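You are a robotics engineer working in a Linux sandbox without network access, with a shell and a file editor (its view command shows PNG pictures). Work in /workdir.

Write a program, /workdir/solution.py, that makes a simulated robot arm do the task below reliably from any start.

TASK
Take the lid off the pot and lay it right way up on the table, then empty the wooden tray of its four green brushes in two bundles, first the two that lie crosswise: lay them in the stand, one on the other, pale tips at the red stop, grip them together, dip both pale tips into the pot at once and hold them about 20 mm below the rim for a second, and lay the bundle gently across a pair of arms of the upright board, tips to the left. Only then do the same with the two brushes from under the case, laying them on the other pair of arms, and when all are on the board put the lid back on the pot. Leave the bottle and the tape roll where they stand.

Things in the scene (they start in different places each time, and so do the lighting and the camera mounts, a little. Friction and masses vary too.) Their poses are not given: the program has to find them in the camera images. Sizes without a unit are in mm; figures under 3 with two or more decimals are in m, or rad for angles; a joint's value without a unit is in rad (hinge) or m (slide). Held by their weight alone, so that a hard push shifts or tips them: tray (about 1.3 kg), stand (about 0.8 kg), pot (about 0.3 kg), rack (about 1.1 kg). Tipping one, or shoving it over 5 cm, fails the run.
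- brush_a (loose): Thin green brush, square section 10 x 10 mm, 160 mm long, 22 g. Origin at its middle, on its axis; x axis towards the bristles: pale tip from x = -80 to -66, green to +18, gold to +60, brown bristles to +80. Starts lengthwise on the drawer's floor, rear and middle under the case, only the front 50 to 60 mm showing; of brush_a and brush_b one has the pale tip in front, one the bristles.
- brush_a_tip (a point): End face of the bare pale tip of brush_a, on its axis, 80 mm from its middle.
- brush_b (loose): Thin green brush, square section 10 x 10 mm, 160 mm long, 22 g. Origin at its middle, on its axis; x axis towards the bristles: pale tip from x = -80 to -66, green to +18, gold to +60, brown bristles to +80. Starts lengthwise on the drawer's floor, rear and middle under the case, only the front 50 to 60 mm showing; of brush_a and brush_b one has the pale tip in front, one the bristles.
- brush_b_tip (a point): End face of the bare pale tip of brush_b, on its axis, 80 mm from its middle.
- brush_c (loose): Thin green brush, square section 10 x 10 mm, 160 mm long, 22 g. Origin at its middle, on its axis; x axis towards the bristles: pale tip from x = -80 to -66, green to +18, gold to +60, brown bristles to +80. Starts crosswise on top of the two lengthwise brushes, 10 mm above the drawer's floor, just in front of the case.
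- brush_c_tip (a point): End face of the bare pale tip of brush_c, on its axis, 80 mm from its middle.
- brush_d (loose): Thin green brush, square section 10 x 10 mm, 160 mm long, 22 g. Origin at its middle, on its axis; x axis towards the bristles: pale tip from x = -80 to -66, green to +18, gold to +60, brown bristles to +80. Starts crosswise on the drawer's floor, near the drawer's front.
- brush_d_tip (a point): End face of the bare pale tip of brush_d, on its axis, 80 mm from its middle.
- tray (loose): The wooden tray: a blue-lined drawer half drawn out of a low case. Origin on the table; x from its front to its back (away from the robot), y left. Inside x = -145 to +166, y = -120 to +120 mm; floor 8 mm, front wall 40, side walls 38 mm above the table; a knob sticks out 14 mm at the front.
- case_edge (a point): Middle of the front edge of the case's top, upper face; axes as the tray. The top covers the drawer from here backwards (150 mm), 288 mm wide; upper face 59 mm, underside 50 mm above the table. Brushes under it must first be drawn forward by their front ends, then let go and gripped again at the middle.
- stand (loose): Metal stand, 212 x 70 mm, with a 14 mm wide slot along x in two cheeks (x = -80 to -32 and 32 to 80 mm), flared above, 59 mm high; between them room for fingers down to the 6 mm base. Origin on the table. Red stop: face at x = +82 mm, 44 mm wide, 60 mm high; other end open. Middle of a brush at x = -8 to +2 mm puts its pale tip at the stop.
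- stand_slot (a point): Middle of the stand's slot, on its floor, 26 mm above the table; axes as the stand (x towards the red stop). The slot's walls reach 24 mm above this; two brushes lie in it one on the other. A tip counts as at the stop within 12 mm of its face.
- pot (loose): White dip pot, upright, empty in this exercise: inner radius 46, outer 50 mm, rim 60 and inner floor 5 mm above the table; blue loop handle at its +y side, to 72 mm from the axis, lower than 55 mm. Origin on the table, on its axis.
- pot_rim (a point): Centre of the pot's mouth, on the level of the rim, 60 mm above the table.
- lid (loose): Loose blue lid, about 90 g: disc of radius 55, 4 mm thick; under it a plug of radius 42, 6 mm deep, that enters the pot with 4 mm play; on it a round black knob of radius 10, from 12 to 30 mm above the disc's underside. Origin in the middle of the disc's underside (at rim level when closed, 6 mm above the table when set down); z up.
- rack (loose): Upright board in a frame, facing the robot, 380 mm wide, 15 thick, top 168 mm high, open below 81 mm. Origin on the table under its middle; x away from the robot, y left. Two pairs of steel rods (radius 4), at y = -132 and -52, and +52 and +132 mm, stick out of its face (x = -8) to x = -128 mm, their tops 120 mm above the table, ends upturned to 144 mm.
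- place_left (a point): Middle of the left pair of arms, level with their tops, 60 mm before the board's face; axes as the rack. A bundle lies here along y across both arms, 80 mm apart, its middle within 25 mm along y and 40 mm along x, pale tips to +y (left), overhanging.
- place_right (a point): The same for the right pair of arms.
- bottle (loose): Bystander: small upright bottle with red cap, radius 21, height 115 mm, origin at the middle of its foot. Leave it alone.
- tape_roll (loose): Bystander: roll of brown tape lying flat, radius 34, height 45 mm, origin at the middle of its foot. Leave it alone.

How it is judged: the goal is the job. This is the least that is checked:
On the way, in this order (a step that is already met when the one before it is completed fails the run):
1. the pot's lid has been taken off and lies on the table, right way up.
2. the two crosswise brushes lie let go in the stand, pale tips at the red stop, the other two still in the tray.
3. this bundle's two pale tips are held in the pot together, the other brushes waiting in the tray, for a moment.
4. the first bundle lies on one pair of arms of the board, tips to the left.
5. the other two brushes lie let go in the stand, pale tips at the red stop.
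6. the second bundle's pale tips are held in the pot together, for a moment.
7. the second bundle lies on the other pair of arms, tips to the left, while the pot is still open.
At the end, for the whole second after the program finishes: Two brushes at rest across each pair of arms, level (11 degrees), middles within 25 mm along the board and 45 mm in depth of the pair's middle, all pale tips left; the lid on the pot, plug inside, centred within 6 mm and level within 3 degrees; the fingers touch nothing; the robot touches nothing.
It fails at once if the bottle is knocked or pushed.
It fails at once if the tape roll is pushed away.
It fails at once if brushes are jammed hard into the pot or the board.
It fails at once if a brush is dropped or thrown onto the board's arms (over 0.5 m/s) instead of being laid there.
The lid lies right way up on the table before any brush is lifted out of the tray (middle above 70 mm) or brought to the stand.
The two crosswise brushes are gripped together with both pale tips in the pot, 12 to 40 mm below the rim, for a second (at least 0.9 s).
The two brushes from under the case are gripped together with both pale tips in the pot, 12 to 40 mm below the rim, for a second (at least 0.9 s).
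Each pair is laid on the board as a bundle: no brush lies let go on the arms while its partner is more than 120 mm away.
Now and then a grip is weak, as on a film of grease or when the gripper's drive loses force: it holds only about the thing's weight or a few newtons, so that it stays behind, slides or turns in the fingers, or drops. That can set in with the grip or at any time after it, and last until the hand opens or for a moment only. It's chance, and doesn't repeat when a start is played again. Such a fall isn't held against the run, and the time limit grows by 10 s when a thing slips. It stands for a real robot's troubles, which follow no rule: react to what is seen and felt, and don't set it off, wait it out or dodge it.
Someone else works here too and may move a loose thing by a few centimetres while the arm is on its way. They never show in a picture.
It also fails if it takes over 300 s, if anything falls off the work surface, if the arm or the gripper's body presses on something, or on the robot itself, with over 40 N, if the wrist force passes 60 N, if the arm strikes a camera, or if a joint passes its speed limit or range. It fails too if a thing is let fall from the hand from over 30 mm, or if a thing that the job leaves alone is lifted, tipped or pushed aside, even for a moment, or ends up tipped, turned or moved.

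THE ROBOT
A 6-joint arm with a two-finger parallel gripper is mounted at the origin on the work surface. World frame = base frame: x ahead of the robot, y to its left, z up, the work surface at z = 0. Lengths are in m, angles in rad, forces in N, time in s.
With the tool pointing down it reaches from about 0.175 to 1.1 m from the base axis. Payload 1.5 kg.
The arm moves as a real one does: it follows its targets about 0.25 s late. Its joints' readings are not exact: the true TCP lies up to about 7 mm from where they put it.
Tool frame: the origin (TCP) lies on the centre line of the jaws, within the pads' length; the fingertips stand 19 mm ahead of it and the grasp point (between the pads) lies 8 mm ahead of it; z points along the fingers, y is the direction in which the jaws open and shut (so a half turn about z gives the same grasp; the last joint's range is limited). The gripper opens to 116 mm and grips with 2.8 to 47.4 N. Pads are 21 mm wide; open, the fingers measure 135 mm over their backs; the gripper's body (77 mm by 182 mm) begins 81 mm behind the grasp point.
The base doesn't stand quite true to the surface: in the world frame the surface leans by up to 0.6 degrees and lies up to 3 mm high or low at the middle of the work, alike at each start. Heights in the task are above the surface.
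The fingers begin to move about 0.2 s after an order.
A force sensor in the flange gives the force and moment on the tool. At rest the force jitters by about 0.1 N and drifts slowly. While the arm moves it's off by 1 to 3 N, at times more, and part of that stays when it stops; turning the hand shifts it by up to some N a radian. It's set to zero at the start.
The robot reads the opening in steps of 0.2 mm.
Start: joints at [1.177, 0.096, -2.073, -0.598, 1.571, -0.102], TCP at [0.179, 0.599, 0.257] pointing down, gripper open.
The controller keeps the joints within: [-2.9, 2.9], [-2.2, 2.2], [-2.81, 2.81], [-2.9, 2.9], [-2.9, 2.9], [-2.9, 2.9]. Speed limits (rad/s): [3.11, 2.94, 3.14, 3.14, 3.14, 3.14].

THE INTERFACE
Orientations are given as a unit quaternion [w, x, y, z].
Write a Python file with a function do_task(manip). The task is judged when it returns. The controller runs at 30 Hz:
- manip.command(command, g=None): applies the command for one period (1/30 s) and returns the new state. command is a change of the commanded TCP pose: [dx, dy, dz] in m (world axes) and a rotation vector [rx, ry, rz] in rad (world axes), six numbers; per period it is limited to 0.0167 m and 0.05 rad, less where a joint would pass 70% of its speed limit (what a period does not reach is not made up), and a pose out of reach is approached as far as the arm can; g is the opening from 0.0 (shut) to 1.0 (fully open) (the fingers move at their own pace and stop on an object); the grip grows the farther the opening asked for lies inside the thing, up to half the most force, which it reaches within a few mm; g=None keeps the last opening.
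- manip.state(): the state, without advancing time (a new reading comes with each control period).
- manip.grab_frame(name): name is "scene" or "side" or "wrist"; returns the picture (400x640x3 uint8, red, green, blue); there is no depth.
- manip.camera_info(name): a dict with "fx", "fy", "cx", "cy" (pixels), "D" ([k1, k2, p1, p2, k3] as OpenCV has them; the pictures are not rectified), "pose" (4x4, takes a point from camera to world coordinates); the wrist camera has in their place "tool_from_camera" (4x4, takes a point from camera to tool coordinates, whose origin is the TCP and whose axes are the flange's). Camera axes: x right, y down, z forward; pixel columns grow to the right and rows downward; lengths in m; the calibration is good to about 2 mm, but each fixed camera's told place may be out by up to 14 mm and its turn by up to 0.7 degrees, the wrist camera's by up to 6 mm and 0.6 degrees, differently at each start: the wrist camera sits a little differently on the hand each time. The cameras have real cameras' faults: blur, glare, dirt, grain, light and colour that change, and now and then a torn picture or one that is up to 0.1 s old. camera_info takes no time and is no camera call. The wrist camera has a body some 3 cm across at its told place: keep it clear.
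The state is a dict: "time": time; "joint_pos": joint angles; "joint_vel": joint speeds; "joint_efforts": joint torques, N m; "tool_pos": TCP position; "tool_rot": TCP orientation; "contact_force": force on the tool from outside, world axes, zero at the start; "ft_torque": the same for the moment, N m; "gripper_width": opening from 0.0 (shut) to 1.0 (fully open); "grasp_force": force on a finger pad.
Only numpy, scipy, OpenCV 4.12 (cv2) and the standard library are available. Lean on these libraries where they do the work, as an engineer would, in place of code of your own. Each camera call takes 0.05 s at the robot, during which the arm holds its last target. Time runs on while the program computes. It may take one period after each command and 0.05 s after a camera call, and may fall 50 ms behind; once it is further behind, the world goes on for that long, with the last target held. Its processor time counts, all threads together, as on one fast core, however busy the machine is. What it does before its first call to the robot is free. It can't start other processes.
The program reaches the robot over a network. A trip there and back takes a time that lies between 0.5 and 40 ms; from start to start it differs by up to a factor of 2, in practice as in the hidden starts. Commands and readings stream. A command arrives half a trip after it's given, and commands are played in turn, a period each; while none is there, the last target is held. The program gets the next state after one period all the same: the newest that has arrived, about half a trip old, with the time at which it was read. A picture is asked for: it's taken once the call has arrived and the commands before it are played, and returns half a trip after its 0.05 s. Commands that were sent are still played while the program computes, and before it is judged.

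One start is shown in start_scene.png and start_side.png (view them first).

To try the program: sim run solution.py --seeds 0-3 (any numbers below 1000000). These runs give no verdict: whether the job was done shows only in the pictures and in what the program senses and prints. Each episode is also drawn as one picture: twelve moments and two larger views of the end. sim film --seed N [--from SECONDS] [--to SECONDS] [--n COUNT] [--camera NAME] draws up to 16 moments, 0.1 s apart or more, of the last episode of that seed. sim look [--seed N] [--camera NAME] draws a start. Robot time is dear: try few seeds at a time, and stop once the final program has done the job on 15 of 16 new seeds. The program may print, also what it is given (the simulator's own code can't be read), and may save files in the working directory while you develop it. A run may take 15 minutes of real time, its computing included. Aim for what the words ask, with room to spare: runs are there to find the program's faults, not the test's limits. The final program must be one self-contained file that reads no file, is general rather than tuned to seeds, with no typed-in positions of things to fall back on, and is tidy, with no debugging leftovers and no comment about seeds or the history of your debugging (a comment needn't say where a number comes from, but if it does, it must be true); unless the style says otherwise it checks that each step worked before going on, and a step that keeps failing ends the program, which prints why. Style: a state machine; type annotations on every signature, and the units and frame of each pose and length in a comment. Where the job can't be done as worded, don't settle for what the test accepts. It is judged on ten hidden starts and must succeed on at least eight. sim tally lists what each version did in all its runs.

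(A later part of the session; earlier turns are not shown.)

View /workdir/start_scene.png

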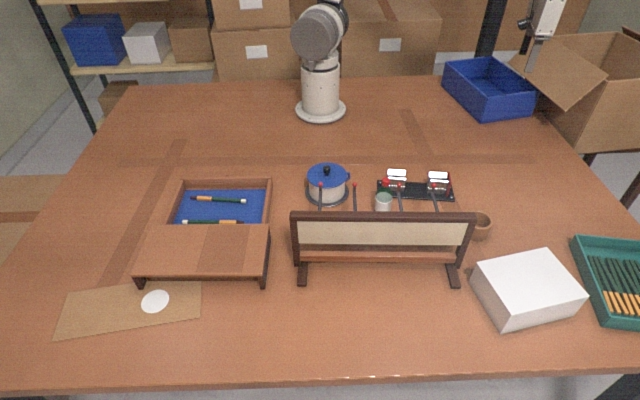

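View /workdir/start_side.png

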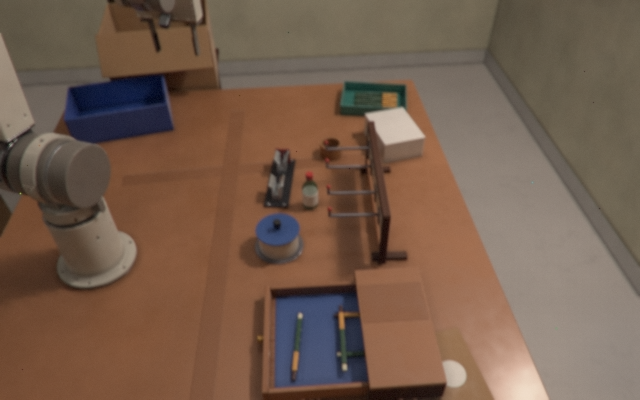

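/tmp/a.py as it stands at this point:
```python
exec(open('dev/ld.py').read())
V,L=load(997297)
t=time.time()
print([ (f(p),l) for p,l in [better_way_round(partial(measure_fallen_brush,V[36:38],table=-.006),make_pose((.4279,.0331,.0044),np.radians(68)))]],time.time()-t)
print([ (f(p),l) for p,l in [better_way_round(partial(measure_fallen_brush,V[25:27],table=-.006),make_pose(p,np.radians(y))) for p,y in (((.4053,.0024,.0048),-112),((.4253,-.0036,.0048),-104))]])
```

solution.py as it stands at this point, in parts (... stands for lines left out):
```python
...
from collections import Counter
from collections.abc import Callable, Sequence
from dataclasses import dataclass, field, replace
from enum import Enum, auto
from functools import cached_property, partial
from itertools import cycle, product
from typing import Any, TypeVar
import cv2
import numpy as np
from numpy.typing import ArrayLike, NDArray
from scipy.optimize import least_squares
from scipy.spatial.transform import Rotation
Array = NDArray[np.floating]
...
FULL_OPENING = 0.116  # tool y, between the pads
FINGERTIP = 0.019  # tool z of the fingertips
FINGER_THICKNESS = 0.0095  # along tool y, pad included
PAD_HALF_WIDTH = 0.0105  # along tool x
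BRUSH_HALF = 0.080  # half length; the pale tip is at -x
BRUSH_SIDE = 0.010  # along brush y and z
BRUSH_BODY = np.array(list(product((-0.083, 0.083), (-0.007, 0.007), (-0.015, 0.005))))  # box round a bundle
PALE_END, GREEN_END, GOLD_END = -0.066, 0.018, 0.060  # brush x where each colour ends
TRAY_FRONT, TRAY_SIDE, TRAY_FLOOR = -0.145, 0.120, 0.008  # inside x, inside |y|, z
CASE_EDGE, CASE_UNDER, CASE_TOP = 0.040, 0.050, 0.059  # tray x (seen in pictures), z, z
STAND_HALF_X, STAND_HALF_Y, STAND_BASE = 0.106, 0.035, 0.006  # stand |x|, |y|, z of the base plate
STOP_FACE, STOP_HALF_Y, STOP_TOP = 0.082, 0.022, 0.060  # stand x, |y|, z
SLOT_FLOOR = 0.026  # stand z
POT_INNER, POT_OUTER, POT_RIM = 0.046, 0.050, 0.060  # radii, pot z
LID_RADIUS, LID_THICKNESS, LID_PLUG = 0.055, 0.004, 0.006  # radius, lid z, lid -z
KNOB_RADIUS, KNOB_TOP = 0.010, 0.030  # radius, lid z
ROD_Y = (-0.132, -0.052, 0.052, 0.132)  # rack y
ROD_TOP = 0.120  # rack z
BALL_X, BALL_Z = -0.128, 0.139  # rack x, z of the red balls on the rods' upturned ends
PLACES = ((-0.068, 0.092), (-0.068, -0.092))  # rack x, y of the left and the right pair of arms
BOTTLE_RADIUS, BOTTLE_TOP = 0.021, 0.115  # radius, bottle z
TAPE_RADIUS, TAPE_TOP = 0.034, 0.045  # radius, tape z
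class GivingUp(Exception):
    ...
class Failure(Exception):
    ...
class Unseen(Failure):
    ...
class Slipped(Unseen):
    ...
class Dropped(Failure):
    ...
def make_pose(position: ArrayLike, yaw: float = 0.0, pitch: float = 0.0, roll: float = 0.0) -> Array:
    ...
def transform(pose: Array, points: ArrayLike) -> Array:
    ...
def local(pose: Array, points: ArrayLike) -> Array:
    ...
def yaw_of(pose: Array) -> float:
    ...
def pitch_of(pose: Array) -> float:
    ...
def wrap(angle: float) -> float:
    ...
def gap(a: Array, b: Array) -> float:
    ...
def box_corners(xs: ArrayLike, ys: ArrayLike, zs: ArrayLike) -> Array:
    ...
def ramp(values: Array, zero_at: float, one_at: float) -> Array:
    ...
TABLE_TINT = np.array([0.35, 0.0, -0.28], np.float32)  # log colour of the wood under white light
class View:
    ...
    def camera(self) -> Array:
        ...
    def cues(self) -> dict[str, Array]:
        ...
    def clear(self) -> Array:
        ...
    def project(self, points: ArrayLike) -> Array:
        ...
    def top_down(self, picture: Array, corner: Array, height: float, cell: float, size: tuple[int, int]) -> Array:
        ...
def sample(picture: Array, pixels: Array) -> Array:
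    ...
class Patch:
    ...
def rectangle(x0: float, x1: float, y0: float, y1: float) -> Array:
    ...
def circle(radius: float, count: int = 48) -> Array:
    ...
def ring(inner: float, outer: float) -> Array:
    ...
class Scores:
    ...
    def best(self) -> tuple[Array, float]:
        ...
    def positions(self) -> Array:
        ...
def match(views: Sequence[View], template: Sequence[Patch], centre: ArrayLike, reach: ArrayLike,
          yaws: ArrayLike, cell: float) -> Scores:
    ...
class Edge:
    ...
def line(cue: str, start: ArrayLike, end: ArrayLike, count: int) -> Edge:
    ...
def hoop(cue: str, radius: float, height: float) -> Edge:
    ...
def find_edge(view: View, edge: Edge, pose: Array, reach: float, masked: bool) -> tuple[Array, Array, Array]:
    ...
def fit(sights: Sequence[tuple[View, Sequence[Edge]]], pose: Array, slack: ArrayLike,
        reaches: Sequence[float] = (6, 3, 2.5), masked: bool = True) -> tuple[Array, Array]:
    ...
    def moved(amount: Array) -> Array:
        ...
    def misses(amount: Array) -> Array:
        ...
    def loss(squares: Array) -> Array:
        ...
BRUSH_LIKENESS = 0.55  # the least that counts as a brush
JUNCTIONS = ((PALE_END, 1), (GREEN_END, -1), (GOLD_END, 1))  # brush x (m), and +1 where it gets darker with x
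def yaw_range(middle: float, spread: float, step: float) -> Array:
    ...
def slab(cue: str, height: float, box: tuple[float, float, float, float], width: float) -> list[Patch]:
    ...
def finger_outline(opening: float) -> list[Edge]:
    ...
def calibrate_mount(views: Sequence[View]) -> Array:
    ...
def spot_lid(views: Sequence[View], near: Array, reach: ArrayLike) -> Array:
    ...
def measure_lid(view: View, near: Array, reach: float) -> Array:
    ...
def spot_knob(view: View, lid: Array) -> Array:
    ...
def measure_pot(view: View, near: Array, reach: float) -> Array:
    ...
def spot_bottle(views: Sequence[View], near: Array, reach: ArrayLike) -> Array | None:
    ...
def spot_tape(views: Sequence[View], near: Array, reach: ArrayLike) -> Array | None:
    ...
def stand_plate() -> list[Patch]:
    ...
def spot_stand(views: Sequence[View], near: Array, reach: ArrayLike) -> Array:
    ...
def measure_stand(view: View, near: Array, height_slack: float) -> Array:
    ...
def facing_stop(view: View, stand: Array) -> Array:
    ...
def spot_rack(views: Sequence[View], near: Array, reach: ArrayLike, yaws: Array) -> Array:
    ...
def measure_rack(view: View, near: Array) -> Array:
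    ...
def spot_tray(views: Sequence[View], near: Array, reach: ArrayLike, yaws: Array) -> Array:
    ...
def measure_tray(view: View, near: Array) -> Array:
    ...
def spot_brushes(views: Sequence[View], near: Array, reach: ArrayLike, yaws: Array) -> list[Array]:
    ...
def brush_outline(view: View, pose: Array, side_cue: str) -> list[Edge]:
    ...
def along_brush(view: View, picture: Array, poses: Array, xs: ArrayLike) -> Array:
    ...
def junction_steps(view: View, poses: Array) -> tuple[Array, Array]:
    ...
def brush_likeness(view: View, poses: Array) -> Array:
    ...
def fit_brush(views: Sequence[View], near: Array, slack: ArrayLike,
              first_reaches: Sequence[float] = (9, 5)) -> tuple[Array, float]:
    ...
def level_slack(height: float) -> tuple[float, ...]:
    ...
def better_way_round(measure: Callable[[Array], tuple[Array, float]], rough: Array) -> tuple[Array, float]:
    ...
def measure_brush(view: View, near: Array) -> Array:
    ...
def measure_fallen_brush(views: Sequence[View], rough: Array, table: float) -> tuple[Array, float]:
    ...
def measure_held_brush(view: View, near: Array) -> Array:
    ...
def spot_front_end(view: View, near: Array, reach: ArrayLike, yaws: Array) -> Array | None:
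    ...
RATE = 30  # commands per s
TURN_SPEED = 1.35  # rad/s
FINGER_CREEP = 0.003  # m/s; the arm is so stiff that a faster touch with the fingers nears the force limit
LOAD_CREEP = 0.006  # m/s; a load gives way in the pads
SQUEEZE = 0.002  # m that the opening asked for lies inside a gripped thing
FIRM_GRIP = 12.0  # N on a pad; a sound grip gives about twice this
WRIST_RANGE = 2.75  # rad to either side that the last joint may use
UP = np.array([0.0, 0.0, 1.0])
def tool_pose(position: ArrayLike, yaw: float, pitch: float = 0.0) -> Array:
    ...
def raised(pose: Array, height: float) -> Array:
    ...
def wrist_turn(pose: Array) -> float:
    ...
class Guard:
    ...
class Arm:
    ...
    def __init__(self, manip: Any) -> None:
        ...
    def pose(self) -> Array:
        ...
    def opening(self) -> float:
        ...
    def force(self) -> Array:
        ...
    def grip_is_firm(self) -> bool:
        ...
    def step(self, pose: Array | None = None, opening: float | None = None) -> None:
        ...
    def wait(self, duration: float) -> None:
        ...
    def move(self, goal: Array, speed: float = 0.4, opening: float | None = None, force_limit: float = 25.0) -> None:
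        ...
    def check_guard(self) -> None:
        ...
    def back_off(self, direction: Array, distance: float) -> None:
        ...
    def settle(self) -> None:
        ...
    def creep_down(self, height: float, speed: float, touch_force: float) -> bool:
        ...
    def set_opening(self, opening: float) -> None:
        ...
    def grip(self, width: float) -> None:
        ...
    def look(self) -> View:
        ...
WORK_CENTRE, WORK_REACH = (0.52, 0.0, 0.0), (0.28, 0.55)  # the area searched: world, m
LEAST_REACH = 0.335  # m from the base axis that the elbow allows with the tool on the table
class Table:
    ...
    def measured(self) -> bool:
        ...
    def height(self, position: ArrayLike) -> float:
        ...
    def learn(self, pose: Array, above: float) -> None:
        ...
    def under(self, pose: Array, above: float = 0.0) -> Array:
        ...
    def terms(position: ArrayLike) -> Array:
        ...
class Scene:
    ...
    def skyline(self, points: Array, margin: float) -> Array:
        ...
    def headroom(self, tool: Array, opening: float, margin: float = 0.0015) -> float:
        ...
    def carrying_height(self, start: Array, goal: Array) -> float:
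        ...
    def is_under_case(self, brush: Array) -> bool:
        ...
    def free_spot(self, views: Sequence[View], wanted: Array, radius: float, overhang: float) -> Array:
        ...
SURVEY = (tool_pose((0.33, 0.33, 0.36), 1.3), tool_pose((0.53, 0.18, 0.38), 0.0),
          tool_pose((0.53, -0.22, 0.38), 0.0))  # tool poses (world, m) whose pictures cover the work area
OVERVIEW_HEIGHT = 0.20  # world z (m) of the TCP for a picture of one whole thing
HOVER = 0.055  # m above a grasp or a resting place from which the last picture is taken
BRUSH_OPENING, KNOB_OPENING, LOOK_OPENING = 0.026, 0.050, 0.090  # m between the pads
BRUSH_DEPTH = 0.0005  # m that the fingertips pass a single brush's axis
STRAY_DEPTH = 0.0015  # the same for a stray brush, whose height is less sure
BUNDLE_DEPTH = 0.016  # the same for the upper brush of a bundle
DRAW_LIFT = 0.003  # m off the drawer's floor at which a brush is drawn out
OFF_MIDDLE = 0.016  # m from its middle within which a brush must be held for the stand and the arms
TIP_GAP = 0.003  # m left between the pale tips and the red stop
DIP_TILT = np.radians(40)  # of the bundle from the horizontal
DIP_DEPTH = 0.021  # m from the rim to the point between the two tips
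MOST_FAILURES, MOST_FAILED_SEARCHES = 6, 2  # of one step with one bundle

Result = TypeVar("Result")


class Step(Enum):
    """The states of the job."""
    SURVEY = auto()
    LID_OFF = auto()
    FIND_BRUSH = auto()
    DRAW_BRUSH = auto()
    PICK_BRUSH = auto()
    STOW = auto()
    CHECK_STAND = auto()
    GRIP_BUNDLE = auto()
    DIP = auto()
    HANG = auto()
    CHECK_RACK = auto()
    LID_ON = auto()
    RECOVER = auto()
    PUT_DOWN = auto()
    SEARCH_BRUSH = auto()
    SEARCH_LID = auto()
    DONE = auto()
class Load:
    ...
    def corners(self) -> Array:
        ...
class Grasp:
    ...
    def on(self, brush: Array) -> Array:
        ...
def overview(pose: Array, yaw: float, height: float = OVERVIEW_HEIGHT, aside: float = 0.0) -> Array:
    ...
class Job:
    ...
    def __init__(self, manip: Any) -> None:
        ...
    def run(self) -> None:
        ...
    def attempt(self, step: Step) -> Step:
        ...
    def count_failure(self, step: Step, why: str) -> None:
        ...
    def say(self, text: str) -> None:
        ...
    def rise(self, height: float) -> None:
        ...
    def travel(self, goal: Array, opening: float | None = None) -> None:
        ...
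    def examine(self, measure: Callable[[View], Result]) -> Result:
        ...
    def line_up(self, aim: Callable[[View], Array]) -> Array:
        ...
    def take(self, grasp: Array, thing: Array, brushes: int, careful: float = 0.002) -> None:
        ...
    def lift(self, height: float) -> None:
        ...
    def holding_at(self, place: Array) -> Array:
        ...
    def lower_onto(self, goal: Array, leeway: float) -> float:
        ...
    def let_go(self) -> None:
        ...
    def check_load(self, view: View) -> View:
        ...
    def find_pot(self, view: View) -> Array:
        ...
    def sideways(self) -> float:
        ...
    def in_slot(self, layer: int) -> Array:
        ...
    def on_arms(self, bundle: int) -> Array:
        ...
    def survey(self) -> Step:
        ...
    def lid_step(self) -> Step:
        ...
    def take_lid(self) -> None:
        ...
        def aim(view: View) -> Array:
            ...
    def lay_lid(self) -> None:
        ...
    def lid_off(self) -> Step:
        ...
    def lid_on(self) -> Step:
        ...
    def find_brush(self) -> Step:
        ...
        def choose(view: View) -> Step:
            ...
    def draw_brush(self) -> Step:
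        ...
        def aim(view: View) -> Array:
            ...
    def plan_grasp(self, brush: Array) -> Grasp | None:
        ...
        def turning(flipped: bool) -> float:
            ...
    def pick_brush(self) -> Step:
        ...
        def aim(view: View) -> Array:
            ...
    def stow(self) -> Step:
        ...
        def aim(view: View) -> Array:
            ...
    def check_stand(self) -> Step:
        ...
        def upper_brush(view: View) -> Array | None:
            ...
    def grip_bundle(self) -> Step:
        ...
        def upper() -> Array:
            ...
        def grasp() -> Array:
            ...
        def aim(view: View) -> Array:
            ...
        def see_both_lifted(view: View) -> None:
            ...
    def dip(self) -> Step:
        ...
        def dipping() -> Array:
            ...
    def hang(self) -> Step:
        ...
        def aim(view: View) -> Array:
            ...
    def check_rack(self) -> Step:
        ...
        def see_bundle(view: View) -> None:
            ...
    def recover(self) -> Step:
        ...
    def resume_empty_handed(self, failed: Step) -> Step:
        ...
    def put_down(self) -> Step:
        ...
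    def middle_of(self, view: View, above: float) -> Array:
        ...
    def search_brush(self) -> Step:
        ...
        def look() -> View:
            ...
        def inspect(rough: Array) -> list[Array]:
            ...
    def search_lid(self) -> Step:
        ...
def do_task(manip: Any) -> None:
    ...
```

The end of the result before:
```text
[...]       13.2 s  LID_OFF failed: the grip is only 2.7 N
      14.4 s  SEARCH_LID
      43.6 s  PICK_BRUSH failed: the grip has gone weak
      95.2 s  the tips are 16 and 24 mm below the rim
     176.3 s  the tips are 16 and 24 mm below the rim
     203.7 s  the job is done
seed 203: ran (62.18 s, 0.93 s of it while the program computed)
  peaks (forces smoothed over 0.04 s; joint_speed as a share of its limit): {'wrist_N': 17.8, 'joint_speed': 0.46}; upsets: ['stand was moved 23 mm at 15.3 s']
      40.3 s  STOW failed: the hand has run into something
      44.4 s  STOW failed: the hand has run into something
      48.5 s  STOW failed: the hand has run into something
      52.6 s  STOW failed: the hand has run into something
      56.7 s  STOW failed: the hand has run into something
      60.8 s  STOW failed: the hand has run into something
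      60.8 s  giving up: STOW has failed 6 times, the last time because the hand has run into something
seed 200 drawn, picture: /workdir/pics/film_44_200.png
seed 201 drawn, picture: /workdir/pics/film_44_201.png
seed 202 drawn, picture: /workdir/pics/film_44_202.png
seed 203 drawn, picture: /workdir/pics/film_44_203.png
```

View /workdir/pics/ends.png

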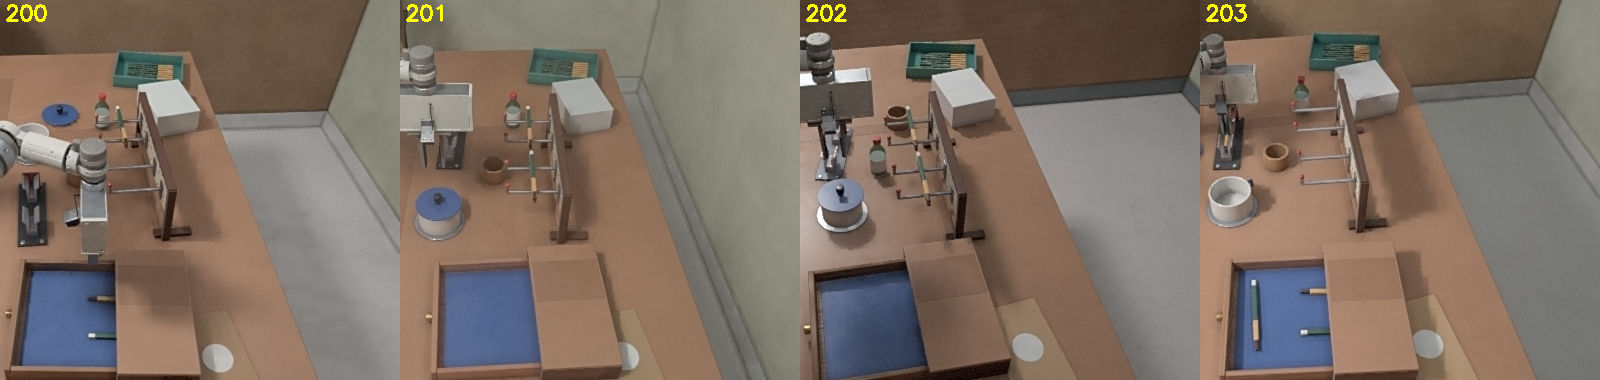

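```bash
cd /workdir && sed 's/MOST_FAILED_SEARCHES = 6, 2/MOST_FAILED_SEARCHES = 2, 2/' dev/run.py > dev/run2.py; sim run dev/run2.py --seeds 200,203 > d200.txt; cut -c1-190 d200.txt
```

```text
seed 200: ran (98.76 s, 1.52 s of it while the program computed)
  peaks (forces smoothed over 0.04 s; joint_speed as a share of its limit): {'wrist_N': 11.18, 'joint_speed': 0.45}
  printed:
    /workdir/data/r_224862818.pkl
       0.0 s  SURVEY
              v2 scene (556.0 -284.0 0.0 y-5.0 p0.0) (420.0 20.0 0.0 y90.0 p-0.0) (418.0 264.0 0.0 y0.0 p-0.0) (725.7 104.9 0.0 y4.0 p-0.0) (616.0 360.0 0.0 y0.0 p-0.0)
       6.4 s  LID_OFF
              v3 lid (417.0 260.9 52.6 y0.0 p-0.0) knob [ 0. -1.]
              v3 take [ 0.193  0.407 -0.364] w 0.01938 F 23.7 room 9
              v4 load [-0.3 -0.2 -0.8]
              v4 touch [0.2 0.9 0.2]
              v5 lid (478.2 426.7 -3.0 y0.0 p-0.0) (478.0 426.0 -2.0 y94.0 p-0.0)
      20.4 s  CHECK_STAND
              v6 red 0.8145 0
              v6 stand (420.6 20.9 -5.0 y90.6 p-0.0) brush [-1.   0.4 39.9] 0
      23.4 s  FIND_BRUSH
              v7 tray (555.6 -291.9 -2.2 y-5.0 p-0.0) (561.2 -292.9 18.6 y82.8 p-0.0) 1 (459.7 -283.1 9.2 y-102.1 p0.0) 1
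      25.9 s  PICK_BRUSH
              v8 brush (560.3 -293.5 18.6 y82.8 p-0.0) Grasp(along=np.float64(0.0), depth=0.0005, flipped=False, opening=0.026, aside=0.0)
              v8 take [0.168 0.346 0.225] w 0.009688 F 23.7 room 12.21
      32.2 s  STOW
              v9 held -1.279 -0.5545 1
              v9 stand (420.8 20.1 -5.7 y90.6 p-0.0)
              v9 touch [-0.5  0.5 -1. ]
      40.8 s  CHECK_STAND
              v10 red 0.8127 0
              v10 stand (420.4 20.8 -5.3 y90.6 p-0.0) brush [-0.2  0.2 31.6] 1
      42.8 s  FIND_BRUSH
              v11 tray (556.4 -291.9 -4.1 y-5.0 p-0.0) (460.0 -282.7 9.1 y-101.9 p0.0) 1
      45.3 s  PICK_BRUSH
              v12 brush (458.6 -284.1 9.1 y-102.4 p0.0) Grasp(along=np.float64(0.0), depth=0.0005, flipped=False, opening=0.026, aside=0.0)
              v12 take [ 0.191  0.402 -0.353] w 0.009688 F 23.68 room 4.695
      52.0 s  STOW
              v13 held 0.6997 -3.642 1
              v13 stand (420.6 20.1 -5.6 y90.6 p-0.0)
              v13 touch [0.303 0.486 0.104]
      57.9 s  CHECK_STAND
              v14 red 0.8056 0
              v14 stand (420.4 20.9 -5.3 y90.7 p-0.0) brush [ 0.  -0.8 40.9] 1
      59.8 s  GRIP_BUNDLE
              v15 stand (420.8 20.0 -5.3 y90.6 p-0.0)
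              v15 take [-0.014  0.419  0.001] w 0.009878 F 23.7 room 19
              v15 bodyroom [18, 18] [-310.1  -63.5   -5.3] [-297.   177.2   -7.4] [ 338.  -198.6    5.3]
              v16 held 1.085 -1.481 1
              v16 left 0
      66.5 s  DIP
              v17 held 0.1262 -1.981 1
              v17 pot (416.2 261.9 -7.4 y0.0 p-0.0) 0.8205 [0.9 0.5] [-0.8  0.9  0. ]
              v17 diproom 10.47
              v18 held 0.01267 -2.711 1
              v18 pot (417.8 260.1 -7.4 y0.0 p-0.0) 0.4158 [0.7 0.3] [ 1.6 -1.8  0. ]
              v18 diproom 10.46
              v19 held -0.00119 -3.15 1
      73.1 s  the tips are 16 and 24 mm below the rim
      74.5 s  HANG
              v20 held 0.07985 -2.219 1
              v20 rack (725.8 99.5 -7.7 y2.0 p-0.0) -0.007629
              v20 touch [0.4 0.5 0.8]
      80.8 s  CHECK_RACK
              v21 hung [-2.   0.1  1.2]
      82.5 s  FIND_BRUSH
              v22 tray (556.1 -292.5 -4.1 y-4.8 p-0.0)
      85.0 s  DRAW_BRUSH
      87.0 s  looking again: the brush's front end is not where it was
      88.4 s  looking again: the brush's front end is not where it was
      89.8 s  DRAW_BRUSH failed: the brush's front end is not where it was
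      89.8 s  RECOVER
      91.0 s  FIND_BRUSH
              v26 tray (556.1 -292.3 -4.1 y-5.2 p-0.0)
      92.5 s  DRAW_BRUSH
      94.6 s  looking again: the brush's front end is not where it was
      96.0 s  looking again: the brush's front end is not where it was
      97.4 s  DRAW_BRUSH failed: the brush's front end is not where it was
      97.4 s  giving up: DRAW_BRUSH has failed 2 times, the last time because the brush's front end is not where it was
seed 203: ran (45.72 s, 0.88 s of it while the program computed)
  peaks (forces smoothed over 0.04 s; joint_speed as a share of its limit): {'wrist_N': 22.32, 'joint_speed': 0.46}; upsets: ['stand was moved 23 mm at 15.3 s']
  printed:
    /workdir/data/r_224862811.pkl
       0.0 s  SURVEY
              v2 scene (564.0 -308.0 0.0 y-5.0 p0.0) (424.0 232.0 0.0 y85.0 p-0.0) (420.0 16.0 0.0 y0.0 p-0.0) (715.9 87.5 0.0 y-2.0 p-0.0) (624.0 368.0 0.0 y0.0 p-0.0)
       6.3 s  LID_OFF
              v3 lid (416.3 11.6 53.2 y0.0 p-0.0) knob [ 0. -1.]
              v4 lid (416.2 11.9 53.3 y0.0 p-0.0) knob [ 0. -1.]
              v4 take [ 0.202  0.213 -0.357] w 0.01938 F 23.7 room 9
              v5 load [-0.2 -0.1 -1.4]
              v5 touch [0.4 0.6 0.1]
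              v6 lid (282.3 226.9 -1.7 y0.0 p-0.0) (282.0 226.0 -0.8 y88.0 p-0.0)
      21.7 s  CHECK_STAND
              v7 red 0.1982 0
              v7 stand (410.8 242.6 -21.1 y84.4 p-0.0) brush [ 2.7 -1.6 79.6] 0
      23.8 s  FIND_BRUSH
              v8 tray (563.6 -308.2 -0.7 y-4.5 p-0.0) (567.3 -316.1 19.6 y85.3 p-0.0) 1 (459.7 -290.6 8.9 y-91.2 p0.0) 1
      26.4 s  PICK_BRUSH
              v9 brush (566.6 -317.6 19.6 y85.4 p-0.0) Grasp(along=np.float64(0.0), depth=0.0005, flipped=False, opening=0.026, aside=0.0)
              v9 take [0.118 0.435 0.256] w 0.009688 F 23.7 room 11.85
      32.7 s  STOW
              v10 held 0.09563 -2.825 1
              v10 stand (413.7 252.6 -15.5 y84.3 p-0.0)
              v11 held -0.1294 -2.156 1
              v11 stand (413.6 252.1 -15.9 y84.3 p-0.0)
      40.3 s  STOW failed: the hand has run into something
      40.3 s  RECOVER
      41.1 s  STOW
              v12 held 0.04252 -2.254 1
              v12 stand (413.7 252.2 -15.9 y84.4 p-0.0)
      44.4 s  STOW failed: the hand has run into something
      44.4 s  giving up: STOW has failed 2 times, the last time because the hand has run into something
seed 200 drawn, picture: /workdir/pics/film_46_200.png
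seed 203 drawn, picture: /workdir/pics/film_46_203.png
2 run
```

```bash
cd /workdir && cat > /tmp/a.py <<'E'
exec(open('dev/ld.py').read())
V,L=load(862818);W,_=load(862811)
def dr(v,P):
    im=v.image.copy()
    c=np.c_[rectangle(-STAND_HALF_X, STAND_HALF_X, -STAND_HALF_Y, STAND_HALF_Y), np.full(4, STAND_BASE)]
    cv2.polylines(im,[v.project(transform(P,c)).round().astype(np.int32)],True,(255,255,0),1); return im
show([V[22],cue(V[22]),V[23],cue(V[23]),dr(W[7],make_pose((.4108,.2426,-.0211),np.radians(84.4))),cue(W[7],('red','grey','blue')),dr(W[11],make_pose((.4136,.2521,-.0159),np.radians(84.3))),cue(W[11],('red','grey','blue'))])
E
python3 /tmp/a.py
```

View /workdir/pics/t.png

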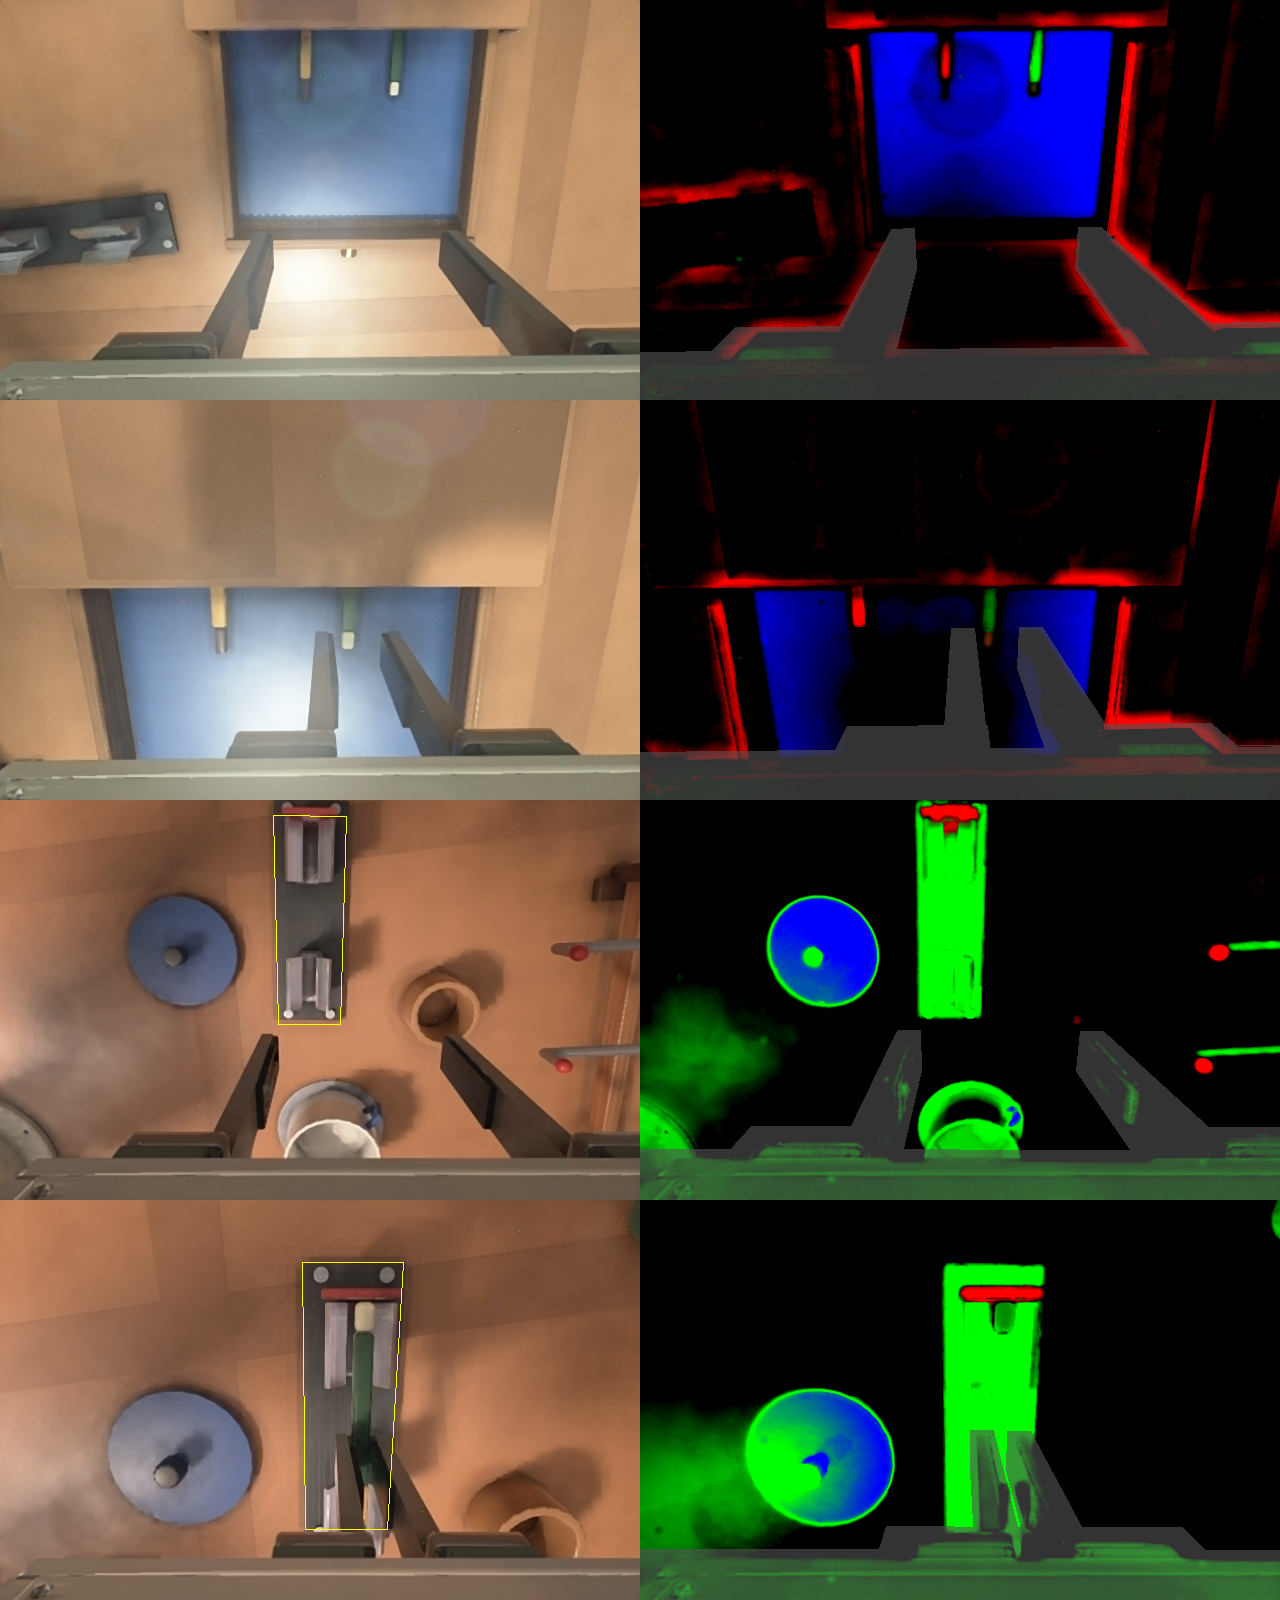

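```bash
cd /workdir && cat > /tmp/a.py <<'E'
exec(open('dev/ld.py').read())
V,L=load(862818);W,_=load(689689);X,_=load(675199)
def odd(v,k=35):
    lg=cv2.log(v.cues['colour']+.03); ch=lg-lg.mean(2,keepdims=True)
    q=np.clip(ch*200+128,0,255).astype(np.uint8)
    d=np.linalg.norm(ch-(cv2.medianBlur(q,k).astype(np.float32)-127.5)/200,axis=2)
    return ramp(d,.03,.10)
t=time.time();odd(V[22]);print(time.time()-t)
o=[]
for v in (V[22],V[23],W[30],X[64]): o+=[v,np.dstack([odd(v),0*odd(v),v.cues['blue']])]
o+=[V[18],cue(V[18],('pale','grey','blue'))]
show(o)
E
python3 /tmp/a.py
```

View /workdir/pics/t.png

```text
0.08764219284057617
```

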